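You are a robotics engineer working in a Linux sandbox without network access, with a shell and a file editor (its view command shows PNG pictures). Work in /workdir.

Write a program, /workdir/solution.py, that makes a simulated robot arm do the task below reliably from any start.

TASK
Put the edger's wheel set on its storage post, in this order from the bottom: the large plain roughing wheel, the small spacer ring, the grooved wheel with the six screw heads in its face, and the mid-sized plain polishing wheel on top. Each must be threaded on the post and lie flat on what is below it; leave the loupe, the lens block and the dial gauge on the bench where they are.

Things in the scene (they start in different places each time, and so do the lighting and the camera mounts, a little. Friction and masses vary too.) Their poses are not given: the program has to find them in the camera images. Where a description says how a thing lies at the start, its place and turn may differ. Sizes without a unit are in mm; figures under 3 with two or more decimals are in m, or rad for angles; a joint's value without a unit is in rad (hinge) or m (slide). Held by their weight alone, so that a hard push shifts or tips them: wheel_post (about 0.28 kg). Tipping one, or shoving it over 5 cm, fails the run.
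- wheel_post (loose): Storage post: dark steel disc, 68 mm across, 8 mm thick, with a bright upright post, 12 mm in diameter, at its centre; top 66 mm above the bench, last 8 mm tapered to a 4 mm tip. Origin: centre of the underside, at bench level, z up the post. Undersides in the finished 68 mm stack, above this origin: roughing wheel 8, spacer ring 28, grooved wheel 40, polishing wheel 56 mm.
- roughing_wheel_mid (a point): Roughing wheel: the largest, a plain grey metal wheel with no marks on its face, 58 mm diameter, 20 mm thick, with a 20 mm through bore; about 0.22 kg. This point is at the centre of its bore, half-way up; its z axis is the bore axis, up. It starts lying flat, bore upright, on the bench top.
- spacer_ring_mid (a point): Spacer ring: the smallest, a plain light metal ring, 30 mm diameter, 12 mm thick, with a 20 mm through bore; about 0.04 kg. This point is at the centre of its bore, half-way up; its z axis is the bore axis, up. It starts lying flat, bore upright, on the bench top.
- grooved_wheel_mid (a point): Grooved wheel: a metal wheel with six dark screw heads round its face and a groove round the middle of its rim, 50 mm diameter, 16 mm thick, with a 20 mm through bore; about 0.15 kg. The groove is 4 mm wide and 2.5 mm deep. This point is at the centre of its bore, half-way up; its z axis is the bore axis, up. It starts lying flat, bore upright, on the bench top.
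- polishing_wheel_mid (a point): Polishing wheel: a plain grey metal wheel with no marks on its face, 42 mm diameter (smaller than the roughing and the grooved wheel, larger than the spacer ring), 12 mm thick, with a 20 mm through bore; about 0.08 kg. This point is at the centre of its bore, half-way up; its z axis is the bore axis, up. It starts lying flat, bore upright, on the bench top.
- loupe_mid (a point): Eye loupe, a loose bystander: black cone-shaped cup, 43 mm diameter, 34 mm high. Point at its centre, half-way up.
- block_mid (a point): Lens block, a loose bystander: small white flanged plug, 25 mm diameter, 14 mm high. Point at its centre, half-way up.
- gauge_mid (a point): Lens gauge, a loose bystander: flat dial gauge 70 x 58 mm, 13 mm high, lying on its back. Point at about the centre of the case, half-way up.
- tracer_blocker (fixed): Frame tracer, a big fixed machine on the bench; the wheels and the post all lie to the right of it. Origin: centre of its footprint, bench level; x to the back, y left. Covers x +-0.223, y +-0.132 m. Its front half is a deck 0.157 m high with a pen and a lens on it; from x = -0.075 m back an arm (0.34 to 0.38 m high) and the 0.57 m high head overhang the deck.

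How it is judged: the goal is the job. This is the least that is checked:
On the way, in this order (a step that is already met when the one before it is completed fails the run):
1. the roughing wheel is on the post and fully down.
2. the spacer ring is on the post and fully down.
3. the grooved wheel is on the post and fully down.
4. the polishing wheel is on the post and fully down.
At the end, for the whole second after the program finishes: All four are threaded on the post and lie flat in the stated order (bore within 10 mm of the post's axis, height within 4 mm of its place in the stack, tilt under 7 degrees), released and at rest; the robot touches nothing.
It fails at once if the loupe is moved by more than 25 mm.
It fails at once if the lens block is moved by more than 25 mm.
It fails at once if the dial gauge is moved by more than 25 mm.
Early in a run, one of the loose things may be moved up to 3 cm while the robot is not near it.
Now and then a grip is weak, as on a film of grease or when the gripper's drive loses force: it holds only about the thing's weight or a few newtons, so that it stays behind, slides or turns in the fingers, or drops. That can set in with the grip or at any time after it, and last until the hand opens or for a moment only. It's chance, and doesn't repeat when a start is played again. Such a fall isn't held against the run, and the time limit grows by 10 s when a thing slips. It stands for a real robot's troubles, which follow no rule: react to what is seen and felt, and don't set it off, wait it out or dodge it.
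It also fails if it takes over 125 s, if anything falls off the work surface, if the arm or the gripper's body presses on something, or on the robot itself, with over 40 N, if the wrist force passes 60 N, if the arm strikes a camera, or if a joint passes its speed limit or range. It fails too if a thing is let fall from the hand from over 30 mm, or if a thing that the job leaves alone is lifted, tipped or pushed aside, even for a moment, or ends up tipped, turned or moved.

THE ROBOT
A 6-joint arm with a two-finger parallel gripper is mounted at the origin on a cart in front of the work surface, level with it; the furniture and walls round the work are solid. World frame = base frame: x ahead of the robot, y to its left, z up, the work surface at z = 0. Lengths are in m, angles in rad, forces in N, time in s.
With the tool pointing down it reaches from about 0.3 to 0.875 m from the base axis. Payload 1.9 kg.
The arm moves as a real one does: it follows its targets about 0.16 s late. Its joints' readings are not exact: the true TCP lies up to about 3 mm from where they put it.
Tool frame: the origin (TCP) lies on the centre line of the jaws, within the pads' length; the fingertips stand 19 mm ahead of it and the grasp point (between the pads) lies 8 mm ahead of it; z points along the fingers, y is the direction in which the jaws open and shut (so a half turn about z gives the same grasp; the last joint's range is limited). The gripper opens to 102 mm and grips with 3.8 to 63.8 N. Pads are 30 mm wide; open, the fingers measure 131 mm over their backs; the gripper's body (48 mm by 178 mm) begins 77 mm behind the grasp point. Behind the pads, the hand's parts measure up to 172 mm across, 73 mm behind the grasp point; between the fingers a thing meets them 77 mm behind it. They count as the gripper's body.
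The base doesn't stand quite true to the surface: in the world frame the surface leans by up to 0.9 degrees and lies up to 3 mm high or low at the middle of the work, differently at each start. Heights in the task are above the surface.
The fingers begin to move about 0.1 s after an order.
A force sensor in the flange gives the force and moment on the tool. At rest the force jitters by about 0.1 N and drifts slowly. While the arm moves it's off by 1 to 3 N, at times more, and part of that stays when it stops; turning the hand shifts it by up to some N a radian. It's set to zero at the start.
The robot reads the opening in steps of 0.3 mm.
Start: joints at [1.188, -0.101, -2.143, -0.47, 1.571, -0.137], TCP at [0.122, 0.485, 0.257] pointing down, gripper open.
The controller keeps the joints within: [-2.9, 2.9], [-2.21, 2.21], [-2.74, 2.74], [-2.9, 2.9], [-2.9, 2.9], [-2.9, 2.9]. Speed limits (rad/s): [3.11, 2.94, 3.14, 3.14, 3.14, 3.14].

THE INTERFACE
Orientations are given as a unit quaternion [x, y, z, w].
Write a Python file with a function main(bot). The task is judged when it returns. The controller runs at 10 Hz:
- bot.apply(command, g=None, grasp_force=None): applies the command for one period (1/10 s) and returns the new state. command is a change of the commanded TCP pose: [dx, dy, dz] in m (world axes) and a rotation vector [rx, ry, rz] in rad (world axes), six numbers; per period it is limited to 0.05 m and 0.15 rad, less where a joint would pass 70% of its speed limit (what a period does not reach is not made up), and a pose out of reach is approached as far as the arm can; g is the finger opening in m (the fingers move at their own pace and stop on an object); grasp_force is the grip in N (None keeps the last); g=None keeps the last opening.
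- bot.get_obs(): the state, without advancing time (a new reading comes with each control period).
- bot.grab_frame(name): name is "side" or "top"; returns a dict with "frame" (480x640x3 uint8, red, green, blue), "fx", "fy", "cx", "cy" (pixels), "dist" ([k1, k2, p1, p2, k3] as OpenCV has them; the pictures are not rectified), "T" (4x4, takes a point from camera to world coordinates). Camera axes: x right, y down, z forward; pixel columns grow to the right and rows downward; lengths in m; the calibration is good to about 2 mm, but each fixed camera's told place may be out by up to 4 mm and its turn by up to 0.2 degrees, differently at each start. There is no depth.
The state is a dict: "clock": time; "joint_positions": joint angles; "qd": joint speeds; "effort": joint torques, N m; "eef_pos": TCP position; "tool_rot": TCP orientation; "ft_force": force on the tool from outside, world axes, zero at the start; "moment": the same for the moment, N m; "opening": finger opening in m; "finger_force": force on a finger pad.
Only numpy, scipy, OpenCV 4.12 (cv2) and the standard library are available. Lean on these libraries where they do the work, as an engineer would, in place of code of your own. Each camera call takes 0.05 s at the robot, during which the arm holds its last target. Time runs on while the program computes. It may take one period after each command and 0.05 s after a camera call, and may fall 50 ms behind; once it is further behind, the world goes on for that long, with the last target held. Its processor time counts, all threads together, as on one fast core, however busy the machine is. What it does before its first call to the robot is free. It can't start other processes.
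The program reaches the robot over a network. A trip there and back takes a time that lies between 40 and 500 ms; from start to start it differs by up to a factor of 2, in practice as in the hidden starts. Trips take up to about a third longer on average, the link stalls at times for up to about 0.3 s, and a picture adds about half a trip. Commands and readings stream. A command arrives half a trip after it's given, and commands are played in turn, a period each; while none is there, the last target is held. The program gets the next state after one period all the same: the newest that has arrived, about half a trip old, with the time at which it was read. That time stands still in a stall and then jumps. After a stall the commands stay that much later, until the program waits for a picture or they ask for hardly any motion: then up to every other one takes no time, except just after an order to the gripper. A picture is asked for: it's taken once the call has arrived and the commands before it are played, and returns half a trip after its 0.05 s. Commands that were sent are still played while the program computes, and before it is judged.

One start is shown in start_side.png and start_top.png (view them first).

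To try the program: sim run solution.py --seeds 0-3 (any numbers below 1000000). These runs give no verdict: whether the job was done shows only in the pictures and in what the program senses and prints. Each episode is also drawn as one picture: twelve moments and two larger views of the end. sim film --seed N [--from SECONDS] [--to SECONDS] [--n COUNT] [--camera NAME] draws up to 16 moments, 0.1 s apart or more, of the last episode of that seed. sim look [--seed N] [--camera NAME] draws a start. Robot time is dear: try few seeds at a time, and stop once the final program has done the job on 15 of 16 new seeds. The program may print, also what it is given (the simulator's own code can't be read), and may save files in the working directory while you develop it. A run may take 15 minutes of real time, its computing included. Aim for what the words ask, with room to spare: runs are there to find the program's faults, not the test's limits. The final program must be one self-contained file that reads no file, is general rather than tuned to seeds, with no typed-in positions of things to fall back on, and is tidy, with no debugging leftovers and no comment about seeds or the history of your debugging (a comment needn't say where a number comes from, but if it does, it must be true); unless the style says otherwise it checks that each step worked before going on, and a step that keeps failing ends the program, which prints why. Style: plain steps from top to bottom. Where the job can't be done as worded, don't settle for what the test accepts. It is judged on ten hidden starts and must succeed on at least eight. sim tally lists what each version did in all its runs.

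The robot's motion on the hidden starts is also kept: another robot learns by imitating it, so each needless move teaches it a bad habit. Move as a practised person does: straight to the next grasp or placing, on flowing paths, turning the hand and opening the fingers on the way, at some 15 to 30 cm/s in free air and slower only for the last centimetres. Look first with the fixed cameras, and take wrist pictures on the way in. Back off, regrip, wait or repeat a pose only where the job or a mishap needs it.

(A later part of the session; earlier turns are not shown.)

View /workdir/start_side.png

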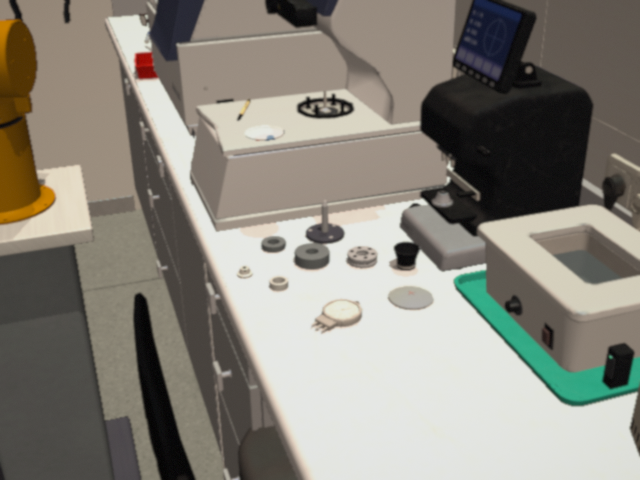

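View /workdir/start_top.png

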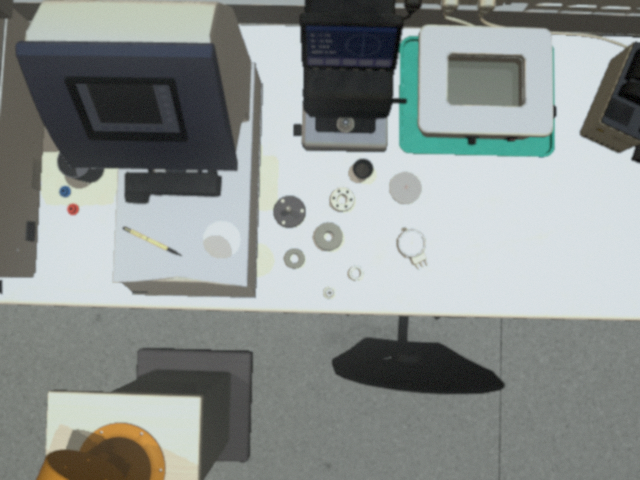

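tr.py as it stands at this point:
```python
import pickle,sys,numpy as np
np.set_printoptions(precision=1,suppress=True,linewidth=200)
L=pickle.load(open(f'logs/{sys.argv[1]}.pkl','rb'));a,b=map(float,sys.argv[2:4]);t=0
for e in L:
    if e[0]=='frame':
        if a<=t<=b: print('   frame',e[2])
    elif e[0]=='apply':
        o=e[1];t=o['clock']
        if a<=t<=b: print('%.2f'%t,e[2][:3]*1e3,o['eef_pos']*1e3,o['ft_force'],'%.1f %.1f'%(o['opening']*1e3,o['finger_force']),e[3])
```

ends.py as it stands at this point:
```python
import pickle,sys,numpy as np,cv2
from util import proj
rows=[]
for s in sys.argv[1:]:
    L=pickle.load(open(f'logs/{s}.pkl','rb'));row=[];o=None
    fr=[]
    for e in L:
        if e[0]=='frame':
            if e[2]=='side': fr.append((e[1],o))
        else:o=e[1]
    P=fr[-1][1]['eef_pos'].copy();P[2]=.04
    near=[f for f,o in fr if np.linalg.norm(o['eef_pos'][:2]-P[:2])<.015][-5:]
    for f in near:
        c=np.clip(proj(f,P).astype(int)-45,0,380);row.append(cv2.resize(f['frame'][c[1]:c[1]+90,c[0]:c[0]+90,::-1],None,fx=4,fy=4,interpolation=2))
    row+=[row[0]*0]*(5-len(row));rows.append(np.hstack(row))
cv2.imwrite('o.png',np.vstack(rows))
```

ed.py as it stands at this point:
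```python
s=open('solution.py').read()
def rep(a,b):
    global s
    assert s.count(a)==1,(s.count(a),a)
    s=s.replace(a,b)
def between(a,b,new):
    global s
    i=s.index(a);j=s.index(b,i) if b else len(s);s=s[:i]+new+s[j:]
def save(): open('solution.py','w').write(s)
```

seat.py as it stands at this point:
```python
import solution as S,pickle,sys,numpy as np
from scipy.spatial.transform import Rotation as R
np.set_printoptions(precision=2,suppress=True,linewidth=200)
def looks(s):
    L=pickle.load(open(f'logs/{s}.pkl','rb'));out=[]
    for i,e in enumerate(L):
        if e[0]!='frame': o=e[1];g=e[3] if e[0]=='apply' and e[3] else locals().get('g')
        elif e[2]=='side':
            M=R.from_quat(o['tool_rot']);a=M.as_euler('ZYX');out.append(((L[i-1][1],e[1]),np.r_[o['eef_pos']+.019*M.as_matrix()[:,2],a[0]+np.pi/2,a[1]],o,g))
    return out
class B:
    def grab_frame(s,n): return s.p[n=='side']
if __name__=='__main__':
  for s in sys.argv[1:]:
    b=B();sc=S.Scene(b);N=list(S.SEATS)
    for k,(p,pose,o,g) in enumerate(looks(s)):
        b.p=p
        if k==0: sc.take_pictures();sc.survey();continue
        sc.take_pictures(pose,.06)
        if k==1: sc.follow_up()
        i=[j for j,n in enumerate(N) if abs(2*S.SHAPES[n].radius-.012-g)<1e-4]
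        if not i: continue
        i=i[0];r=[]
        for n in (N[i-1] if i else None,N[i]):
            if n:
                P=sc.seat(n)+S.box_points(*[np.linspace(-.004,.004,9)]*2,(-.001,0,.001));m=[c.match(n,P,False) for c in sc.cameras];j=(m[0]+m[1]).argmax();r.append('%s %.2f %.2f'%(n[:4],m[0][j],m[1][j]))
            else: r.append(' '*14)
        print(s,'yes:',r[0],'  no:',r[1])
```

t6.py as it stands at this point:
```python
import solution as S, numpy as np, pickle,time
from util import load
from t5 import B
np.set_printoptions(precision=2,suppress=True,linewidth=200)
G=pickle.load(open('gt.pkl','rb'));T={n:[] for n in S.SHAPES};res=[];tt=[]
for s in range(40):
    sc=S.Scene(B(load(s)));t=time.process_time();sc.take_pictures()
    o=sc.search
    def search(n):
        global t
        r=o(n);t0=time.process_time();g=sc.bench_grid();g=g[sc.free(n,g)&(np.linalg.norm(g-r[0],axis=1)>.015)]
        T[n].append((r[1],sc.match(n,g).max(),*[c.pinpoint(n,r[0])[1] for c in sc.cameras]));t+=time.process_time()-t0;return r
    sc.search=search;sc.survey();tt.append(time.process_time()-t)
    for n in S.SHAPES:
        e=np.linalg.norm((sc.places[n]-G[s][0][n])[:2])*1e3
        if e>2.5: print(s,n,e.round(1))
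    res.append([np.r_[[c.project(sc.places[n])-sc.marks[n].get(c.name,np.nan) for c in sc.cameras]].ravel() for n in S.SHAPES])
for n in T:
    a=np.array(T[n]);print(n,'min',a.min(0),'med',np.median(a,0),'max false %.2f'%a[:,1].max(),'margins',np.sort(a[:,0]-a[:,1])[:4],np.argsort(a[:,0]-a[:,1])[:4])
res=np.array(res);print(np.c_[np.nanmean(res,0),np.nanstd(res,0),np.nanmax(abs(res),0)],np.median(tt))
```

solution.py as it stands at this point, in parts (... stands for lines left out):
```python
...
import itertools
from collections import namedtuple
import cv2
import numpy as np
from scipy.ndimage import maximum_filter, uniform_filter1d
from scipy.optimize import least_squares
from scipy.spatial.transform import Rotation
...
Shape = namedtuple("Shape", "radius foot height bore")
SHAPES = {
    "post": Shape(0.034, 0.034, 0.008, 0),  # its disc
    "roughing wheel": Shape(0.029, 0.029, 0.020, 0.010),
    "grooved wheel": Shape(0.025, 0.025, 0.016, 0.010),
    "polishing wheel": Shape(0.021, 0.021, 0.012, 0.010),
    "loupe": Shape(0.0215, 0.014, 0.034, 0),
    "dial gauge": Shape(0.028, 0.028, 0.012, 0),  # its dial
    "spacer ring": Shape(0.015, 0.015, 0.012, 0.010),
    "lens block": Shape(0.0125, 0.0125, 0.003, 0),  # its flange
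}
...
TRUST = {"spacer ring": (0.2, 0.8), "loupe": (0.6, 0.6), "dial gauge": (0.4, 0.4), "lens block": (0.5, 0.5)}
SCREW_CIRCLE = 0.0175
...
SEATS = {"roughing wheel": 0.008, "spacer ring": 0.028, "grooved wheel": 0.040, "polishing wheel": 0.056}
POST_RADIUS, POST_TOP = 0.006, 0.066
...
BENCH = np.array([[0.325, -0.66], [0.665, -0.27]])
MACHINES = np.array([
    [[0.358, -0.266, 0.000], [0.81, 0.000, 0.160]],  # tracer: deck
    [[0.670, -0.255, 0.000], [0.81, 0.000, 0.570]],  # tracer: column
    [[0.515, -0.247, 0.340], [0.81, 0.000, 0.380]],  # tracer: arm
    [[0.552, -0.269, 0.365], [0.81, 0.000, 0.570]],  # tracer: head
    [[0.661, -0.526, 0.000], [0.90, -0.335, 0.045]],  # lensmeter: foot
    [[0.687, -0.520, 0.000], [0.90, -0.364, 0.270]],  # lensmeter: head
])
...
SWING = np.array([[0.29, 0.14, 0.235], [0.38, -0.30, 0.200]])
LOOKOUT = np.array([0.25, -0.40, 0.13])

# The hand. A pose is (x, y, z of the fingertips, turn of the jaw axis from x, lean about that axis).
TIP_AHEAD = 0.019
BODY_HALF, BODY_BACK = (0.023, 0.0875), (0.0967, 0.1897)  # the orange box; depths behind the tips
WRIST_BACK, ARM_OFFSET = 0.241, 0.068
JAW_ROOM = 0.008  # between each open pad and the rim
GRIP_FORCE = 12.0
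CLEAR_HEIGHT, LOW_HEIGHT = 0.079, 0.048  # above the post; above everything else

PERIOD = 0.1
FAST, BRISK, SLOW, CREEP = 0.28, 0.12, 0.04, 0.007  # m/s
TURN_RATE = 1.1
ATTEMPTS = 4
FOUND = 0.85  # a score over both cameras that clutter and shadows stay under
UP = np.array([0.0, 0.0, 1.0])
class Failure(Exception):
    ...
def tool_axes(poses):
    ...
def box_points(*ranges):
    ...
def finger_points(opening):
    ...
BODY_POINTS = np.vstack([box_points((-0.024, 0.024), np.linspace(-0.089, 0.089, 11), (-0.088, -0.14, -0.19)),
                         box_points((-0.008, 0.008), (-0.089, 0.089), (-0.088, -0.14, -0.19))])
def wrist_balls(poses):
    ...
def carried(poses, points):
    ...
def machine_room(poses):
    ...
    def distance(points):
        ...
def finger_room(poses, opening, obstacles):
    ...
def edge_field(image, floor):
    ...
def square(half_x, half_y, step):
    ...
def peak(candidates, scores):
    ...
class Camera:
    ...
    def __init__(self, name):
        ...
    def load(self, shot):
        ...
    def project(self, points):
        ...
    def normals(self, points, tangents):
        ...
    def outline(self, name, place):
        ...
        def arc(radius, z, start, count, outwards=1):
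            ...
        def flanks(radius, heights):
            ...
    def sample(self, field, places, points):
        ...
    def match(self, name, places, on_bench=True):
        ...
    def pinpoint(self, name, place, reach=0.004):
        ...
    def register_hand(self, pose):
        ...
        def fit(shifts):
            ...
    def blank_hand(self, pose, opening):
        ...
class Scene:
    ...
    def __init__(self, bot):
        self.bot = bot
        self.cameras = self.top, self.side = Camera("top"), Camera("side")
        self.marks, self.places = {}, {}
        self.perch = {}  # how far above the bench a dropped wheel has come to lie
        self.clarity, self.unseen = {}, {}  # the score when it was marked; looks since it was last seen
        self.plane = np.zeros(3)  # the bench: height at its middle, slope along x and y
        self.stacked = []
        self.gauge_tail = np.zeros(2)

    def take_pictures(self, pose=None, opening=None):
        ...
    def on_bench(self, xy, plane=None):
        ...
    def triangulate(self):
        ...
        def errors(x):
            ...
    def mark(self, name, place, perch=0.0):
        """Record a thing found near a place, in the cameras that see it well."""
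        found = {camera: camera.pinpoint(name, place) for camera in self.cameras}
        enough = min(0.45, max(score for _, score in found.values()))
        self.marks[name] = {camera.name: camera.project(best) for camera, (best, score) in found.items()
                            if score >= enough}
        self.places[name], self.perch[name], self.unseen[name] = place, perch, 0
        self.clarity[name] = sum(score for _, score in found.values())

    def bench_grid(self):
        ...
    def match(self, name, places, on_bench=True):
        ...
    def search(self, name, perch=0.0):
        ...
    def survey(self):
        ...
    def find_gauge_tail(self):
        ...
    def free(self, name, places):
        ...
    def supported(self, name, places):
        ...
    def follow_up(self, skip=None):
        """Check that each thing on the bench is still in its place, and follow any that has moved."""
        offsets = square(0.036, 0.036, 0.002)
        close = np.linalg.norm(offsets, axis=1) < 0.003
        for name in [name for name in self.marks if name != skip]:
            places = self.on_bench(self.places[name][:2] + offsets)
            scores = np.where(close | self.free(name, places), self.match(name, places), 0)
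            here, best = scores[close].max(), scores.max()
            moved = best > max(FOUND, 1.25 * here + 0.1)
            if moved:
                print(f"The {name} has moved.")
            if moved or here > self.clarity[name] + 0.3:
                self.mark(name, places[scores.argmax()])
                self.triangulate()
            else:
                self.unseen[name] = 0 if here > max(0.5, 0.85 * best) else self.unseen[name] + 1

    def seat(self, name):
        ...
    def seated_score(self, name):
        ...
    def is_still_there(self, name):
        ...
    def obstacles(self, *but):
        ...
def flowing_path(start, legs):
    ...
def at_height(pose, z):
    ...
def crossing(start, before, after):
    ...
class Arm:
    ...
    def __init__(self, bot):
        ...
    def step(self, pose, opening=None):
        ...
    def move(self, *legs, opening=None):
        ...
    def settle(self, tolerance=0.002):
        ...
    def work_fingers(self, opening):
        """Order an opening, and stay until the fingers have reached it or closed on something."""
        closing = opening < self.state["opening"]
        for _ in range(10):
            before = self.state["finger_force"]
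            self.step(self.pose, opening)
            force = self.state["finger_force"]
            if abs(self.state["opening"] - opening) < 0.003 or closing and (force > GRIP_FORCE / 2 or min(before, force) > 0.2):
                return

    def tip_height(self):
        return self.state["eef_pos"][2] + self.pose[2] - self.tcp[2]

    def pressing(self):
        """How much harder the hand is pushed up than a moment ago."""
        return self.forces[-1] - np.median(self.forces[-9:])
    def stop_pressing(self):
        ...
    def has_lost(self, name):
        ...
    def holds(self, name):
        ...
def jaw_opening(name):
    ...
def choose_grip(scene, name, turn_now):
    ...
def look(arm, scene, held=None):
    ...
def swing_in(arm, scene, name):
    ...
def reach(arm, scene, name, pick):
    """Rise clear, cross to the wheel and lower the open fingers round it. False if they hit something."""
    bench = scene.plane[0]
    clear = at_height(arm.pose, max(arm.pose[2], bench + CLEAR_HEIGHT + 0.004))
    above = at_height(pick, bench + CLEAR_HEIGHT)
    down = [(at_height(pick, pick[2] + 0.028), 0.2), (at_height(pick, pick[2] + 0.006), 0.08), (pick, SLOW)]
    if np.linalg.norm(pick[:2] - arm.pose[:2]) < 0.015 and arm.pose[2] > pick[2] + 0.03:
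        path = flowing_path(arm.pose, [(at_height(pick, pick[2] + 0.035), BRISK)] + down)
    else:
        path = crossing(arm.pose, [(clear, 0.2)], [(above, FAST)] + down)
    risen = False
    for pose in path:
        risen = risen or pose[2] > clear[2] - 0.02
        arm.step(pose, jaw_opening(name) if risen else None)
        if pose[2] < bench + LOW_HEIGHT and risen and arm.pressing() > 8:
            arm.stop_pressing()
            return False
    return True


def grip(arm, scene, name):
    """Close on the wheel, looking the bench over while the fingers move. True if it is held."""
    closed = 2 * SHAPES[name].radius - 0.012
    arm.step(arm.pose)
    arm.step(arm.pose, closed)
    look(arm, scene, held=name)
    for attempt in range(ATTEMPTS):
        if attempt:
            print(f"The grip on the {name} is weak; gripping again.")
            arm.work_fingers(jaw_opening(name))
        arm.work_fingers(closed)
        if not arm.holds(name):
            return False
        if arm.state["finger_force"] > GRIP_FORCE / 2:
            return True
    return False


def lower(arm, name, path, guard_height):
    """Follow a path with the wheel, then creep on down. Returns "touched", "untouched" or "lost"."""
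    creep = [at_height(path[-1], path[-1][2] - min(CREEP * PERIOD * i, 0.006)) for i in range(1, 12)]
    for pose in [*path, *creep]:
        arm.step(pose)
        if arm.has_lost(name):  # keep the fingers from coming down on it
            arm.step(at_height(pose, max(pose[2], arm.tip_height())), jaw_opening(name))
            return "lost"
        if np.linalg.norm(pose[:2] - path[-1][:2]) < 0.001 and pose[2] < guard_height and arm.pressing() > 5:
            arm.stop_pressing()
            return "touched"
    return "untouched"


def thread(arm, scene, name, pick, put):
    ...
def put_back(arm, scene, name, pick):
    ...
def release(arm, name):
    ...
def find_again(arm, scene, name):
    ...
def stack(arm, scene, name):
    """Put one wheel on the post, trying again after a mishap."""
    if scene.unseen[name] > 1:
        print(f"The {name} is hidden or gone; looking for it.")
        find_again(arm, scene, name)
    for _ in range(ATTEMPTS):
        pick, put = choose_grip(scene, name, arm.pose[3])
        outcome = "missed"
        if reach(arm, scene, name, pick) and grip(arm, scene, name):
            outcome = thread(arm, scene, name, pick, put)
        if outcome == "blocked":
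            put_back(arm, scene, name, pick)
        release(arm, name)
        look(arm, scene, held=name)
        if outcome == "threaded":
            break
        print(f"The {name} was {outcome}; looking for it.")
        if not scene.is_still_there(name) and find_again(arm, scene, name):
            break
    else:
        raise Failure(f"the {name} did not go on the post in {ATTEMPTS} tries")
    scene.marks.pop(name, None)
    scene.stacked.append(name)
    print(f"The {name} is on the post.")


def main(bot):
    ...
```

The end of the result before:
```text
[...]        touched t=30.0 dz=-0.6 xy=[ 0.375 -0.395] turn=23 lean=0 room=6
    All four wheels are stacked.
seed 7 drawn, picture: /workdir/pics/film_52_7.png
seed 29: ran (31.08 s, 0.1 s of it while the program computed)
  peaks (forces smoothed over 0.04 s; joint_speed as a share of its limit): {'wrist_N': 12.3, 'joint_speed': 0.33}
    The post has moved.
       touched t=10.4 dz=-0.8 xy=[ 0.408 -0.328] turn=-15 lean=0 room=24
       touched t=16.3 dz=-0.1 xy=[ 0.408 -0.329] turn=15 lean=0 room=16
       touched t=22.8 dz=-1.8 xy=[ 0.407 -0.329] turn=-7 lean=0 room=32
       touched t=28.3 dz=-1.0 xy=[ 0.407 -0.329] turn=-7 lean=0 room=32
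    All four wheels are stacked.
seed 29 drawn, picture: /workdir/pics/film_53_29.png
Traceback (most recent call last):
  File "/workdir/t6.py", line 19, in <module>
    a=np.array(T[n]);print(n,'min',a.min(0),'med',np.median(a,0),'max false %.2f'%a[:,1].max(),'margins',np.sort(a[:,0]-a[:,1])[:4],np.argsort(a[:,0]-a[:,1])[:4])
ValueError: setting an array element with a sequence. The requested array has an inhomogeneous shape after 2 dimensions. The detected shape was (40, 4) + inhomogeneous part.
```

```bash
cd /workdir; python3 tr.py 20 19.5 25.3; echo; python3 tr.py 23 19.3 26.6; python3 ends.py 20 23 5 29 7
```

View /workdir/o.png

```text
19.52 [  0.7  -0.2 -14. ] [ 543.3 -385.7   87.2] [ 3.3 -8.1  1.9] 66.1 0.0 0.066
19.62 [  0.    0.  -11.4] [ 552.3 -388.5   74.8] [ 2.6 -9.4  0.7] 66.1 0.0 0.066
19.73 [ 0.   0.  -7.7] [ 556.3 -389.9   60.3] [ 3.7 -8.   0.2] 66.1 0.0 0.066
19.82 [ 0.   0.  -5.3] [ 556.9 -390.2   48.7] [ 2.5 -9.   1. ] 66.1 0.0 0.066
19.92 [ 0.   0.  -3.4] [ 557.2 -390.4   38.9] [ 3.  -8.7  1.2] 66.1 0.0 0.066
20.02 [ 0.   0.  -1.6] [ 557.5 -390.6   32.3] [ 3.2 -8.8  0.4] 66.1 0.0 0.066
20.12 [ 0.   0.  -0.5] [ 557.8 -390.9   27.7] [ 2.  -8.3  0.4] 66.1 0.0 0.066
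20.22 [0. 0. 0.] [ 557.9 -391.    25.4] [ 2.1 -8.6  0.1] 66.1 0.0 None
20.31 [0. 0. 0.] [ 558.  -391.    24.3] [ 2.5 -8.1  0.9] 66.1 0.0 0.038000000000000006
   frame top
   frame side
20.81 [0. 0. 0.] [ 558.1 -391.3   23.8] [ 1.5 -8.   4.4] 48.9 12.0 0.038000000000000006
20.90 [ 0.  -0.   2.3] [ 558.2 -391.3   23.7] [ 1.2 -7.7  5.6] 48.9 12.0 None
21.00 [0.  0.  6.1] [ 558.2 -391.3   23.7] [ 1.1 -7.8  5.9] 48.9 12.0 None
21.08 [-0.1  0.   9.9] [ 557.9 -391.    23.9] [ 3.2 -8.6 -1.3] 48.9 12.0 None
21.21 [-4.2  1.5 12.3] [ 557.3 -390.5   28.3] [ 2.3 -8.9 -2.5] 48.9 12.0 None
21.29 [-10.3   3.7  12.5] [ 557.3 -390.5   35.5] [ 2.7 -8.9 -2.7] 48.9 12.0 None
21.39 [-16.3   5.9  10.4] [ 555.6 -389.3   47.1] [ 2.9 -9.1 -1.6] 48.9 12.0 None
21.49 [-22.4   8.1   8.3] [ 549.  -386.5   59.8] [ 3.9 -7.3 -2.3] 48.9 12.0 None
21.60 [-24.6   8.8   6.5] [ 534.7 -381.4   72.2] [ 4.  -8.5 -1.6] 48.9 12.0 None
21.68 [-22.5   8.1   4.8] [ 518.8 -375.6   79.9] [ 2.5 -8.9 -2.8] 48.9 12.0 None
21.80 [-20.5   7.4   3.1] [ 492.4 -366.5   89.1] [ 3.7 -9.3 -2.2] 48.9 12.0 None
21.89 [-18.5   6.6   1.3] [ 471.4 -359.1   94.7] [ 1.7 -9.5 -1. ] 48.9 12.0 None
22.01 [-15.8   5.7  -0.2] [ 446.4 -350.4   99.5] [ 2.6 -9.6 -0.7] 48.9 12.0 None
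22.10 [-11.8   4.2  -1.2] [ 428.7 -344.   101.4] [ 3.5 -8.7 -1.3] 48.9 12.0 None
22.20 [-7.8  2.8 -2.2] [ 411.8 -337.9  101.9] [ 2.7 -8.7 -1.1] 48.9 12.0 None
22.30 [-3.7  1.3 -3.1] [ 398.2 -333.1  101.2] [ 3.5 -8.8 -2.2] 48.9 12.0 None
22.41 [-0.4  0.1 -3.9] [ 387.9 -329.4   99.3] [ 3.1 -9.5 -0.9] 48.9 12.0 None
22.50 [ 0.   0.  -4.4] [ 382.8 -327.8   96.6] [ 3.1 -8.8 -1. ] 48.9 12.0 None
22.61 [ 0.   0.  -5.1] [ 380.4 -327.2   92.4] [ 2.9 -8.4 -0. ] 48.9 12.0 None
22.70 [ 0.   0.  -5.6] [ 379.8 -326.8   87.9] [ 3.7 -8.9 -1.4] 48.9 12.0 None
22.81 [ 0.   0.  -4.8] [ 379.4 -326.6   82.5] [ 3.4 -9.3 -1.3] 48.9 12.0 None
22.90 [ 0.   0.  -3.6] [ 379.3 -326.6   77.7] [ 3.1 -8.9 -1.1] 48.9 12.0 None
23.01 [ 0.  0. -2.] [ 379.  -326.4   72. ] [ 2.2 -8.4 -2. ] 48.9 12.0 None
23.11 [ 0.   0.  -0.4] [ 378.9 -326.4   67.8] [ 3.1 -9.1 -2.1] 48.9 12.0 None
23.20 [ 0.   0.  -0.7] [ 378.8 -326.4   65.3] [ 3.  -9.2 -1.3] 48.9 12.0 None
23.30 [ 0.   0.  -0.7] [ 378.9 -326.5   64.3] [ 3.  -9.1 -1.4] 48.9 12.0 None
23.40 [ 0.   0.  -0.7] [ 379.1 -326.8   64.2] [ 3.1 -9.1 -1.1] 48.9 12.0 None
23.51 [ 0.   0.  -0.7] [ 379.2 -326.8   63.5] [ 2.8 -9.2 -1.3] 48.9 12.0 None
23.58 [ 0.   0.  -0.7] [ 379.1 -326.7   62.8] [ 2.8 -9.3 -1.2] 48.9 12.0 None
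23.58 [ 0.   0.  -0.7] [ 379.1 -326.7   62.8] [ 2.8 -9.3 -1.2] 48.9 12.0 None
23.81 [ 0.   0.  -0.7] [ 379.2 -326.8   61.3] [ 2.7 -8.6  1.1] 48.6 12.0 None
23.91 [ 0.   0.  -0.7] [ 379.2 -326.8   61. ] [ 3.1 -8.9  0.8] 48.6 12.0 None
23.99 [ 0.   0.  -0.4] [ 379.2 -326.8   60.8] [ 2.8 -8.7  0.9] 48.6 12.0 None
24.10 [0. 0. 0.] [ 379.2 -326.7   60.2] [ 3.2 -9.3  1.1] 48.6 12.0 None
24.21 [0. 0. 0.] [ 379.1 -326.6   59.3] [ 3.8 -9.4  1. ] 48.6 12.0 None
24.30 [0. 0. 0.] [ 379.  -326.5   58.6] [ 4.  -9.2  1.1] 48.6 12.0 0.066
24.40 [0. 0. 0.] [ 379.  -326.6   58.2] [ 2.3 -8.1  4.6] 48.6 12.0 None
   frame top
   frame side
24.90 [-0.   0.   1.7] [ 378.9 -326.5   58. ] [ 2.8 -8.9  0.1] 66.1 0.0 None
25.00 [0.  0.  4.6] [ 379.  -326.5   58. ] [ 2.6 -8.7 -0. ] 66.1 0.0 None
25.11 [0.  0.  7.4] [ 378.7 -326.2   58.8] [ 2.9 -8.7 -0.8] 66.1 0.0 None
25.21 [-1.8 -1.  10.1] [ 378.7 -326.2   62.6] [ 2.9 -8.3 -0.1] 66.1 0.0 None

19.31 [ 0.   0.  -2.9] [ 457.8 -454.3   38.1] [-8.1 -4.8  0.2] 66.1 0.0 0.066
19.40 [ 0.   0.  -1.3] [ 457.9 -454.5   32.6] [-7.4 -4.5 -0.8] 66.1 0.0 0.066
19.51 [ 0.   0.  -0.3] [ 458.1 -454.8   28.8] [-7.9 -4.6  0.5] 66.1 0.0 0.066
19.60 [0. 0. 0.] [ 458.2 -454.9   27. ] [-7.5 -5.2  0.5] 66.1 0.0 None
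19.70 [0. 0. 0.] [ 458.3 -454.9   26.2] [-7.4 -5.3  0. ] 66.1 0.0 0.038000000000000006
   frame top
   frame side
20.14 [0. 0. 0.] [ 458.4 -455.    25.7] [-7.3 -4.7  0.9] 48.6 8.3 0.038000000000000006
20.23 [ 0.  -0.   2.3] [ 458.4 -454.9   25.5] [-7.2 -5.1  0.7] 48.6 8.0 None
20.34 [0.  0.  6.1] [ 458.4 -454.9   25.5] [-7.8 -4.9 -1. ] 48.6 8.0 None
20.43 [0.  0.1 9.9] [ 458.1 -454.7   26.4] [-7.6 -4.7 -0.6] 48.6 8.0 None
20.54 [ 0.8  3.8 13.4] [ 458.  -454.5   31.9] [-8.5 -4.7 -0.8] 48.6 8.0 None
20.63 [ 2.1  9.4 15.3] [ 458.3 -454.2   40.8] [-8.  -5.2 -0.4] 42.0 0.0 None
20.74 [0. 0. 0.] [ 459.3 -451.4   54.8] [-7.5 -4.3 -1.1] 38.3 0.0 0.066
20.83 [0. 0. 0.] [ 461.1 -446.3   67.4] [-8.  -4.1 -0.2] 39.2 0.0 0.066
20.94 [0. 0. 0.] [ 462.9 -443.4   75.1] [-7.9 -4.4  1.1] 60.3 0.0 None
21.03 [0. 0. 0.] [ 462.1 -441.9   73.6] [-7.5 -4.5  0.7] 65.2 0.0 None
   frame top
   frame side
21.46 [-0.2 -1.2 -1.3] [ 461.3 -441.    71.5] [-7.5 -4.6  0.9] 66.1 0.0 None
21.56 [-0.4 -2.6 -3.8] [ 461.3 -441.    71.5] [-7.7 -4.6  0.6] 66.1 0.0 None
21.66 [-0.4 -2.7 -6.2] [ 461.  -441.5   70.8] [-7.2 -5.1  0.6] 66.1 0.0 None
21.76 [-0.4 -2.7 -8.1] [ 460.9 -444.1   68.4] [-7.9 -4.7  0.3] 66.1 0.0 None
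21.85 [-0.3 -1.9 -9. ] [ 460.6 -446.8   63.2] [-6.7 -4.7  0.3] 66.1 0.0 None
21.96 [-0.  -0.2 -7.7] [ 459.9 -449.6   54.6] [-8.1 -4.8  0.2] 66.1 0.0 None
22.06 [ 0.   0.  -5.4] [ 459.4 -451.5   45.7] [-7.6 -5.2  0.5] 66.1 0.0 None
22.15 [ 0.   0.  -3.5] [ 459.2 -452.1   38.1] [-9.1 -4.5  0.7] 66.1 0.0 None
22.26 [ 0.   0.  -1.7] [ 459.2 -452.3   31.7] [-7.5 -4.7 -0.4] 66.1 0.0 None
22.36 [ 0.   0.  -0.6] [ 459.4 -452.5   28.2] [-7.2 -3.5 -0.3] 66.1 0.0 None
22.46 [ 0.  0. -0.] [ 459.6 -452.7   26.7] [-8.1 -4.2 -0. ] 66.1 0.0 None
22.56 [0. 0. 0.] [ 459.7 -452.9   25.9] [-8.2 -4.   0.1] 66.1 0.0 None
22.66 [0. 0. 0.] [ 459.8 -452.9   25.5] [-8.  -4.2  0.1] 66.1 0.0 0.038000000000000006
   frame top
   frame side
23.13 [0. 0. 0.] [ 459.8 -453.    25.2] [-8.4 -3.4  2. ] 48.6 12.0 0.038000000000000006
23.23 [-0.  -0.   2.3] [ 459.8 -453.    25.2] [-8.8 -3.3  2.6] 48.6 12.0 None
23.33 [0.  0.  6.1] [ 459.8 -453.    25.2] [-8.2 -3.8  2. ] 48.6 12.0 None
23.43 [0.  0.1 9.9] [ 459.5 -452.7   25.8] [-7.6 -4.  -1.7] 48.6 12.0 None
23.53 [ 0.8  3.6 13.5] [ 459.3 -452.5   30.8] [-8.2 -5.3 -1.9] 48.6 12.0 None
23.63 [ 2.   9.1 15.5] [ 459.3 -452.4   40.3] [-7.9 -3.9 -2.2] 48.6 12.0 None
23.73 [ 3.  13.9 13.3] [ 459.7 -450.3   53.4] [-7.4 -5.2 -2.2] 48.6 12.0 None
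23.83 [ 3.9 18.1  9.5] [ 461.4 -443.3   68.4] [-7.2 -6.  -1.6] 48.6 12.0 None
23.93 [ 4.2 19.8  5.8] [ 464.4 -431.4   82.7] [-7.8 -5.6 -1.3] 48.6 12.0 None
24.03 [ 4.  18.5  2.3] [ 468.3 -415.1   93.9] [-8.2 -5.  -1.7] 48.6 12.0 None
24.13 [ 3.4 16.  -0.3] [ 472.5 -396.7  101.1] [-7.5 -5.2 -1.1] 48.6 12.0 None
24.23 [ 2.5 11.8 -1.3] [ 475.9 -379.9  103.9] [-6.5 -3.9 -1.1] 48.6 12.0 None
24.33 [ 1.6  7.6 -2.3] [ 479.5 -361.6  104.5] [-7.7 -4.8 -0.9] 48.6 12.0 None
24.43 [ 0.7  3.4 -3.2] [ 482.4 -348.1  103.6] [-8.5 -4.1 -1.3] 48.6 12.0 None
24.53 [ 0.   0.2 -4. ] [ 484.4 -338.8  101.4] [-7.2 -4.4 -0.8] 48.6 12.0 None
24.63 [ 0.   0.  -4.5] [ 485.6 -333.7   98.5] [-8.2 -4.6 -0.8] 48.6 12.0 None
24.73 [ 0.   0.  -5.2] [ 485.8 -332.    94.7] [-7.8 -4.3 -0.5] 48.6 12.0 None
24.82 [ 0.   0.  -5.5] [ 485.6 -331.5   89.7] [-8.7 -4.1 -1.2] 48.6 12.0 None
24.93 [ 0.   0.  -4.7] [ 485.5 -331.4   84.5] [-8.4 -4.3 -1.2] 48.6 12.0 None
25.02 [ 0.   0.  -3.4] [ 485.5 -331.1   79.2] [-7.9 -4.1 -1. ] 48.6 12.0 None
25.13 [ 0.   0.  -1.8] [ 485.5 -330.8   73.7] [-8.6 -4.4 -1.4] 48.6 12.0 None
25.23 [ 0.   0.  -0.3] [ 485.5 -330.7   69.8] [-7.7 -4.9 -1.5] 48.6 12.0 None
25.33 [ 0.   0.  -0.7] [ 485.6 -330.6   67.5] [-8.2 -4.5 -1.4] 48.6 12.0 None
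25.43 [ 0.   0.  -0.7] [ 485.8 -330.7   66.9] [-8.3 -4.3 -0.7] 48.6 12.0 None
25.53 [ 0.   0.  -0.7] [ 485.9 -330.8   66.6] [-8.6 -4.3 -0.5] 48.6 12.0 None
25.63 [ 0.   0.  -0.7] [ 486.  -330.8   66. ] [-8.6 -4.3 -0.8] 48.6 12.0 None
25.73 [ 0.   0.  -0.7] [ 486.  -330.9   65.2] [-9.2 -4.   1.7] 48.6 11.2 None
25.83 [ 0.   0.  -0.7] [ 486.  -330.9   64.6] [-9.3 -4.5  1.8] 48.6 11.1 None
25.93 [ 0.   0.  -0.7] [ 486.  -330.8   63.7] [-7.6 -4.1  2. ] 48.6 11.1 None
26.03 [ 0.   0.  -0.7] [ 485.9 -330.8   62.9] [-8.3 -4.2  1.8] 48.6 11.1 None
26.12 [ 0.   0.  -0.4] [ 485.9 -330.8   62.3] [-8.  -4.8  1.7] 48.6 11.1 None
26.23 [0. 0. 0.] [ 485.9 -330.8   61.6] [-10.1  -3.3   6.8] 48.6 12.0 None
26.33 [0.  0.  1.6] [ 486.2 -331.    61.6] [-10.5  -3.2   8.4] 48.6 12.0 None
26.43 [0. 0. 0.] [ 486.2 -331.1   61.6] [-10.4  -3.2   8.6] 48.6 12.0 0.066
26.52 [0. 0. 0.] [ 486.1 -331.    61.7] [-9.1 -4.7  1.1] 49.2 0.0 None
   frame top
   frame side
```

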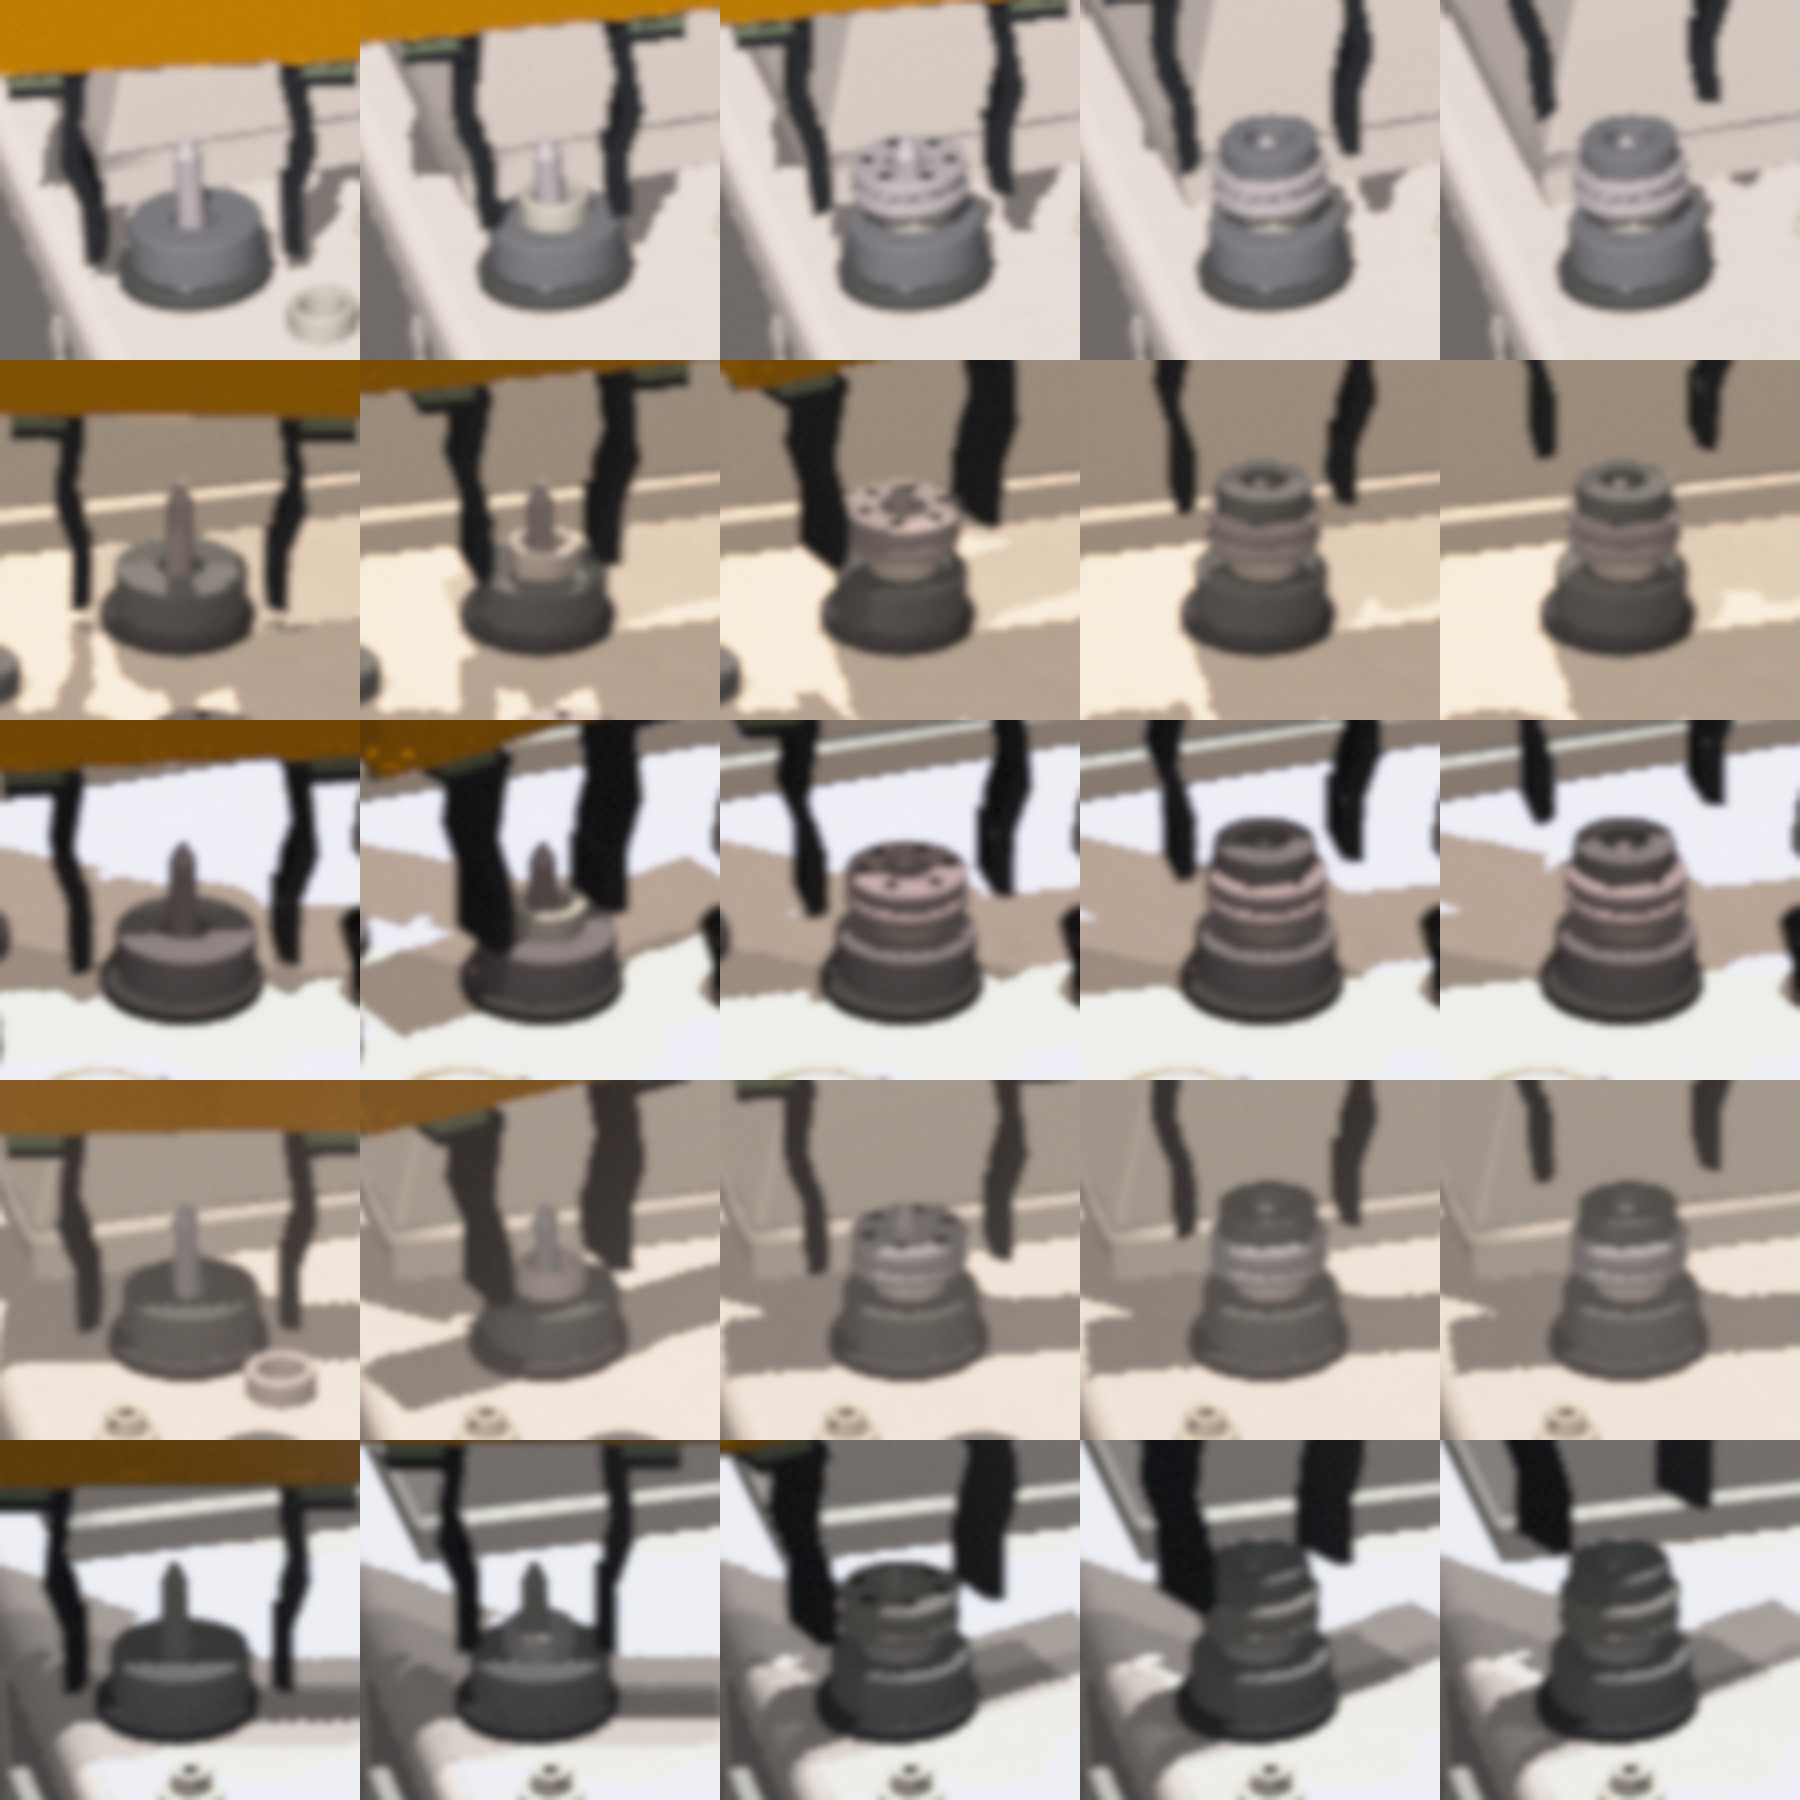

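```bash
cd /workdir; python3 - <<'E'
from ed import *
rep("GRIP_FORCE = 12.0\n","GRIP_FORCE = 15.0\nFIRM = 0.85 * GRIP_FORCE\nLANDING_FORCE, BUMP_FORCE = 1.8, 5.0  # felt while creeping; felt at speed\n")
rep('''        if arm.state["finger_force"] > GRIP_FORCE / 2:''','''        if arm.state["finger_force"] > FIRM:''')
between("        closing = opening <","    def tip_height",'''        closing, pinched = opening < self.state["opening"], 0
        for _ in range(10):
            self.step(self.pose, opening)
            force = self.state["finger_force"]
            pinched += force > 0.2
            if abs(self.state["opening"] - opening) < 0.003 or closing and (force > FIRM or pinched > 1):
                return

''')
between("    for pose in [*path, *creep]:","        if arm.has_lost",'''    for i, pose in enumerate([*path, *creep]):
        arm.step(pose)
''')
rep('''        if np.linalg.norm(pose[:2] - path[-1][:2]) < 0.001 and pose[2] < guard_height and arm.pressing() > 5:
''','''        descending = np.linalg.norm(pose[:2] - path[-1][:2]) < 0.001 and pose[2] < guard_height
        if descending and arm.pressing() > (LANDING_FORCE if i > len(path) else BUMP_FORCE):
''')
rep("arm.pressing() > 8","arm.pressing() > BUMP_FORCE")
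save()
E
cat > nud.py <<'E'
from seat import *
for s in sys.argv[1:]:
    b=B();sc=S.Scene(b);print('seed',s)
    for k,(p,pose,o,g) in enumerate(looks(s)[:4]):
        b.p=p
        if k==0: sc.take_pictures();sc.survey();continue
        sc.take_pictures(pose,.074);r=[]
        for n in sc.marks:
            off=S.square(.036,.036,.002);P=sc.on_bench(sc.places[n][:2]+off);cl=np.linalg.norm(off,axis=1)<.003;m=np.where(cl|sc.free(n,P),sc.match(n,P),0)
            r.append('%s %.1f/%.1f'%(n[:3],m[cl].max(),m[np.linalg.norm(off,axis=1)>.008].max())+(' %s'%(off[m.argmax()]*1e3) if m.max()>1.25*m[cl].max()+.1 else ''))
        print('  %.1f'%o['clock'],'  '.join(r));sc.follow_up('roughing wheel' if k>1 else None)
E
python3 nud.py 0 2 4 11 20 23 25 5 7 29
```

```text
seed 0
  5.3 pos 0.4/2.3 [10. 14.]  rou 1.2/0.4  gro 1.2/0.6  pol 2.2/0.8  lou 2.2/1.1  dia 1.5/0.4  spa 1.4/0.4  len 2.0/0.5
The post has moved.
  7.1 pos 2.3/0.9  rou 0.8/0.5  gro 1.7/0.6  pol 2.4/0.6  lou 2.2/1.1  dia 1.5/0.4  spa 1.4/0.4  len 2.0/0.5
  11.1 pos 0.9/0.6  rou 0.1/0.2  gro 1.4/0.6  pol 2.0/0.4  lou 1.9/0.9  dia 1.3/0.4  spa 0.7/0.5  len 0.6/0.7
seed 2
  5.3 pos 2.4/0.9  rou 1.5/0.5  gro 2.2/0.9  pol 1.2/0.4  lou 2.2/1.2  dia 1.0/0.3  spa 0.4/1.6 [10. 26.]  len 1.0/0.3
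The spacer ring has moved.
  7.1 pos 1.7/0.5  rou 1.5/0.5  gro 2.1/0.9  pol 1.2/0.4  lou 2.2/1.2  dia 1.1/0.4  spa 1.0/0.2  len 0.5/0.3
  11.2 pos 0.8/0.5  rou 0.1/0.6 [-16.  32.]  gro 2.1/0.7  pol 2.0/0.9  lou 2.4/0.8  dia 1.3/0.4  spa 0.8/0.4  len 1.6/0.5
seed 4
  6.4 pos 2.5/1.0  rou 0.1/0.9 [-8. 16.]  gro 1.7/0.6  pol 2.5/0.6  lou 2.4/0.9  dia 1.2/0.4  spa 1.4/0.3  len 0.9/0.4
The roughing wheel has moved.
  8.2 pos 2.5/1.0  rou 0.2/0.2  gro 1.0/0.5  pol 2.4/0.7  lou 2.4/0.9  dia 1.4/0.4  spa 0.5/0.2  len 0.7/0.3
  12.5 pos 0.7/0.4  rou 0.1/0.1  gro 1.5/0.6  pol 1.7/0.5  lou 2.4/0.9  dia 1.5/0.4  spa 1.1/0.4  len 1.7/0.4
seed 11
  5.3 pos 2.7/1.1  rou 0.1/1.4 [  6. -20.]  gro 1.7/0.8  pol 0.6/0.4  lou 2.5/1.3  dia 1.7/0.7  spa 1.1/0.8  len 0.3/0.7 [  4. -18.]
The roughing wheel has moved.
  7.0 pos 2.6/1.0  rou 1.0/0.4  gro 2.0/0.8  pol 0.6/0.4  lou 2.5/1.3  dia 1.7/0.6  spa 1.1/0.8  len 0.4/0.5
  10.8 pos 1.1/0.7  rou 0.1/0.5 [-30. -12.]  gro 2.0/0.8  pol 1.4/0.8  lou 2.5/1.2  dia 1.6/0.7  spa 1.0/0.6  len 1.2/0.7
seed 20
  5.8 pos 1.5/0.5  rou 0.8/0.4  gro 1.9/0.8  pol 1.2/1.2  lou 2.5/1.1  dia 1.4/0.5  spa 0.0/0.7 [-16.  -2.]  len 0.7/0.6
  7.8 pos 1.3/0.5  rou 0.6/0.3  gro 1.9/0.8  pol 1.3/1.2  lou 2.4/1.1  dia 1.4/0.6  spa 0.0/0.4 [-16.  -4.]  len 0.8/0.4
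  11.8 pos 0.9/0.5  rou 0.0/0.3 [22. 24.]  gro 1.9/0.8  pol 1.9/1.4  lou 2.5/1.1  dia 1.4/0.5  spa 0.0/1.1 [-18.  -6.]  len 0.6/0.5
The spacer ring has moved.
seed 23
  5.0 pos 2.2/1.2  rou 1.2/0.5  gro 0.3/1.9 [-14.  -8.]  pol 2.5/0.8  lou 2.3/1.0  dia 1.5/0.5  spa 1.0/0.4  len 1.6/0.7
The grooved wheel has moved.
  6.8 pos 2.1/1.1  rou 1.1/0.5  gro 1.7/0.7  pol 2.5/0.8  lou 2.4/1.0  dia 1.6/0.5  spa 1.1/0.4  len 1.6/0.7
  10.9 pos 1.1/0.6  rou 0.1/0.3 [28. 10.]  gro 2.2/0.7  pol 2.5/0.8  lou 2.4/1.0  dia 1.6/0.5  spa 1.0/0.4  len 1.7/0.5
seed 25
  4.7 pos 2.4/0.9  rou 1.1/0.4  gro 2.2/1.0  pol 0.0/2.2 [-14.  20.]  lou 2.7/0.8  dia 1.6/0.7  spa 0.9/0.4  len 1.5/0.7
The polishing wheel has moved.
  6.3 pos 2.4/0.9  rou 0.5/0.3  gro 2.2/1.0  pol 2.3/1.5  lou 2.7/0.9  dia 1.6/0.7  spa 1.0/0.5  len 1.2/0.7
  10.6 pos 1.0/0.7  rou 0.0/0.3 [34. 30.]  gro 2.0/0.8  pol 2.0/1.3  lou 2.8/0.9  dia 1.6/0.7  spa 1.1/1.0  len 0.9/0.3
seed 5
  5.3 pos 2.4/0.9  rou 1.5/0.5  gro 2.0/0.7  pol 2.6/0.8  lou 2.2/0.8  dia 1.2/0.4  spa 0.0/1.2 [ 18. -14.]  len 1.8/0.5
The spacer ring has moved.
  7.0 pos 2.3/0.8  rou 1.2/0.6  gro 2.0/0.7  pol 2.5/0.7  lou 2.2/0.8  dia 1.1/0.4  spa 1.1/0.4  len 1.8/0.5
  10.6 pos 0.9/0.6  rou 0.1/0.4 [ 24. -36.]  gro 2.0/0.7  pol 1.1/0.5  lou 1.4/0.7  dia 1.2/0.4  spa 0.8/0.3  len 1.8/0.4
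seed 7
  5.1 pos 2.4/0.8  rou 1.4/0.6  gro 2.5/0.9  pol 0.0/2.6 [24.  8.]  lou 2.6/0.8  dia 1.5/0.5  spa 1.4/0.4  len 1.8/0.5
The polishing wheel has moved.
  6.9 pos 2.5/0.8  rou 0.8/0.6  gro 2.4/0.9  pol 2.7/0.7  lou 2.6/0.8  dia 1.5/0.6  spa 1.4/0.4  len 1.8/0.5
  10.8 pos 0.8/0.6  rou 0.0/0.2 [ -8. -36.]  gro 2.5/0.9  pol 2.7/0.8  lou 2.6/0.8  dia 1.5/0.5  spa 1.4/0.4  len 1.8/0.5
seed 29
  4.9 pos 0.1/1.6 [28. -2.]  rou 0.8/0.4  gro 2.2/0.7  pol 2.4/0.7  lou 2.1/0.7  dia 1.4/0.4  spa 0.9/0.4  len 2.0/0.4
The post has moved.
  6.5 pos 1.7/0.6  rou 0.4/0.3  gro 2.2/0.7  pol 2.4/0.7  lou 2.1/0.7  dia 1.4/0.4  spa 0.8/0.2  len 1.9/0.4
  10.7 pos 0.9/0.5  rou 0.0/0.3 [-24.  22.]  gro 2.2/0.7  pol 2.4/0.7  lou 2.5/0.8  dia 1.5/0.4  spa 1.0/0.5  len 1.9/0.4
```

```bash
cd /workdir; python3 - <<'E'
from ed import *
rep("        self.clarity, self.unseen = {}, {}  # the score when it was marked; looks since it was last seen\n","        self.clarity = {}  # the score each thing had when it was marked\n        self.confirmed = set()  # the things seen again since the survey\n")
rep("self.places[name], self.perch[name], self.unseen[name] = place, perch, 0","self.places[name], self.perch[name] = place, perch")
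between("            moved = best >","    def seat(",'''            moved = best > max(FOUND if name in TRUST else 0.7, 1.5 * here + 0.15)
            if moved:
                print(f"The {name} has moved.")
            if moved or here > max(0.5, 0.85 * best):
                self.confirmed.add(name)
            if moved or here > self.clarity[name] + 0.3:
                self.mark(name, places[scores.argmax()])
                self.triangulate()

''')
rep('''    if scene.unseen[name] > 1:
        print(f"The {name} is hidden or gone; looking for it.")
''','''    if not {name, "post"} <= scene.confirmed:
        print(f"The {name} or the post is hidden or gone; looking for it.")
''')
rep('''        if not scene.is_still_there(name) and find_again(arm, scene, name):
            break
''','''        if outcome == "lost" and scene.is_still_there(name):
            continue
        if find_again(arm, scene, name):
            break
''')
save()
E
sed -i 's/r=o(n);t0/r=o(n)[::-1];t0/; s/return r$/return r[::-1]/' t6.py; python3 t6.py | grep -v 'gauge [0-9]' | head -18
cat > inj.py <<'E'
_lower=lower
DROPS=__DROPS__
def lower(arm,name,path,gh):
    if name in DROPS and len(path)>15:
        d=DROPS.pop(name)
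        if d>0:
            k=int(np.argmax(np.linalg.norm(path[:,:2]-path[-1,:2],axis=1)<d));st=arm.step;n=[0]
            def step(p,o=None):
                n[0]+=1
                if n[0]==k+1:o=2*SHAPES[name].radius+.004
                if n[0]==k+2:o=2*SHAPES[name].radius-.012
                st(p,o)
            arm.step=step
            try: return _lower(arm,name,path,gh)
            finally: del arm.step
        else:
            path=path+np.linspace(0,1,len(path)).clip(0,.3)[:,None]/.3*[0,d,0,0,0]
    return _lower(arm,name,path,gh)
_mark=Scene.mark
def mark(s,n,p,perch=0.):
    _mark(s,n,p,perch)
    if s.side.hand_shifts: print('      mark',n,p.round(3),perch,round(s.clarity[n],2))
Scene.mark=mark
E
cat > inj.sh <<'E'
(cat solution.py; sed "s/__DROPS__/$2/" inj.py; cat tail.py) > dev_inj.py
sim run dev_inj.py --seeds $1 | grep -v '^1 run\|printed:'; mv logs/new_*.pkl logs/i$1.pkl
E
bash inj.sh 3 "{'roughing wheel':.07,'spacer ring':.02,'grooved wheel':-.012,'polishing wheel':.12}"
```

```text
2 grooved wheel 3.1
20 lens block 8.1
21 lens block 3.1
23 lens block 2.7
30 grooved wheel 3.8
30 lens block 3.0
33 lens block 3.0
38 lens block 5.7
post min [2.42 1.28 1.39 0.85] med [2.61 1.53 1.53 1.1 ] max false 1.93 margins [0.64 0.67 0.69 0.71] [18 16  2  3]
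roughing wheel min [2.06 0.75 1.13 0.83] med [2.7  0.96 1.59 1.22] max false 1.16 margins [1.09 1.19 1.32 1.36] [20 30 23 25]
grooved wheel min [1.85 0.6  0.7  1.01] med [2.14 0.69 1.   1.22] max false 1.06 margins [1.02 1.07 1.15 1.16] [31 20 28  6]
polishing wheel min [1.84 1.16 1.26 0.59] med [2.6  1.38 1.65 1.05] max false 1.72 margins [0.5  0.67 0.79 0.8 ] [20 30 21 25]
loupe min [1.77 0.64 1.12 0.89] med [2.43 0.92 1.25 1.18] max false 1.27 margins [1.01 1.16 1.18 1.24] [ 1 11 27  2]
dial gauge min [1.23 0.41 0.55 0.71] med [1.52 0.55 0.67 0.97] max false 0.73 margins [0.57 0.7  0.72 0.73] [23 32 24 20]
spacer ring min [1.04 0.42 0.37 0.63] med [1.4  0.5  0.59 0.96] max false 0.76 margins [0.46 0.48 0.53 0.56] [25 11 23 32]
lens block min [1.24 0.52 0.54 0.33] med [1.78 0.62 0.89 1.01] max false 0.86 margins [0.44 0.63 0.63 0.79] [11 38 20 25]
[[-0.07 -0.02  0.    0.16  0.08  0.04  0.02  0.22  0.25  0.12  0.05  0.84]
 [ 0.04 -0.04 -0.04 -0.05  0.08  0.21  0.14  0.11  0.19  0.51  0.31  0.23]
seed 3: ran (45.32 s, 1.98 s of it while the program computed)
  peaks (forces smoothed over 0.04 s; joint_speed as a share of its limit): {'wrist_N': 13.86, 'joint_speed': 0.31}
    The roughing wheel has moved.
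          mark roughing wheel [ 0.399 -0.329 -0.006] 0.0 1.04
       lost t=9.5 dz=73.4 xy=[ 0.503 -0.411] turn=-15 lean=0 room=30
    The roughing wheel was lost; looking for it.
          mark roughing wheel [ 0.464 -0.36  -0.006] 0.0 2.75
       touched t=17.4 dz=1.4 xy=[ 0.503 -0.411] turn=15 lean=0 room=47
    The roughing wheel is on the post.
       lost t=21.8 dz=46.3 xy=[ 0.503 -0.411] turn=-8 lean=0 room=74
    The spacer ring was lost; looking for it.
          mark spacer ring [ 0.468 -0.508 -0.007] 0.0 1.48
    The grip on the spacer ring is weak; gripping again.
       touched t=30.1 dz=0.7 xy=[ 0.503 -0.411] turn=-8 lean=0 room=72
    The spacer ring is on the post.
    The grip on the grooved wheel is weak; gripping again.
       touched t=35.5 dz=23.0 xy=[ 0.503 -0.411] turn=-8 lean=0 room=83
       touched t=37.5 dz=4.3 xy=[ 0.503 -0.411] turn=-8 lean=0 room=90
    The grooved wheel is on the post.
       touched t=42.6 dz=1.1 xy=[ 0.503 -0.412] turn=-8 lean=0 room=38
    The polishing wheel is on the post.
    All four wheels are stacked.
seed 3 drawn, picture: /workdir/pics/film_54_3.png
```

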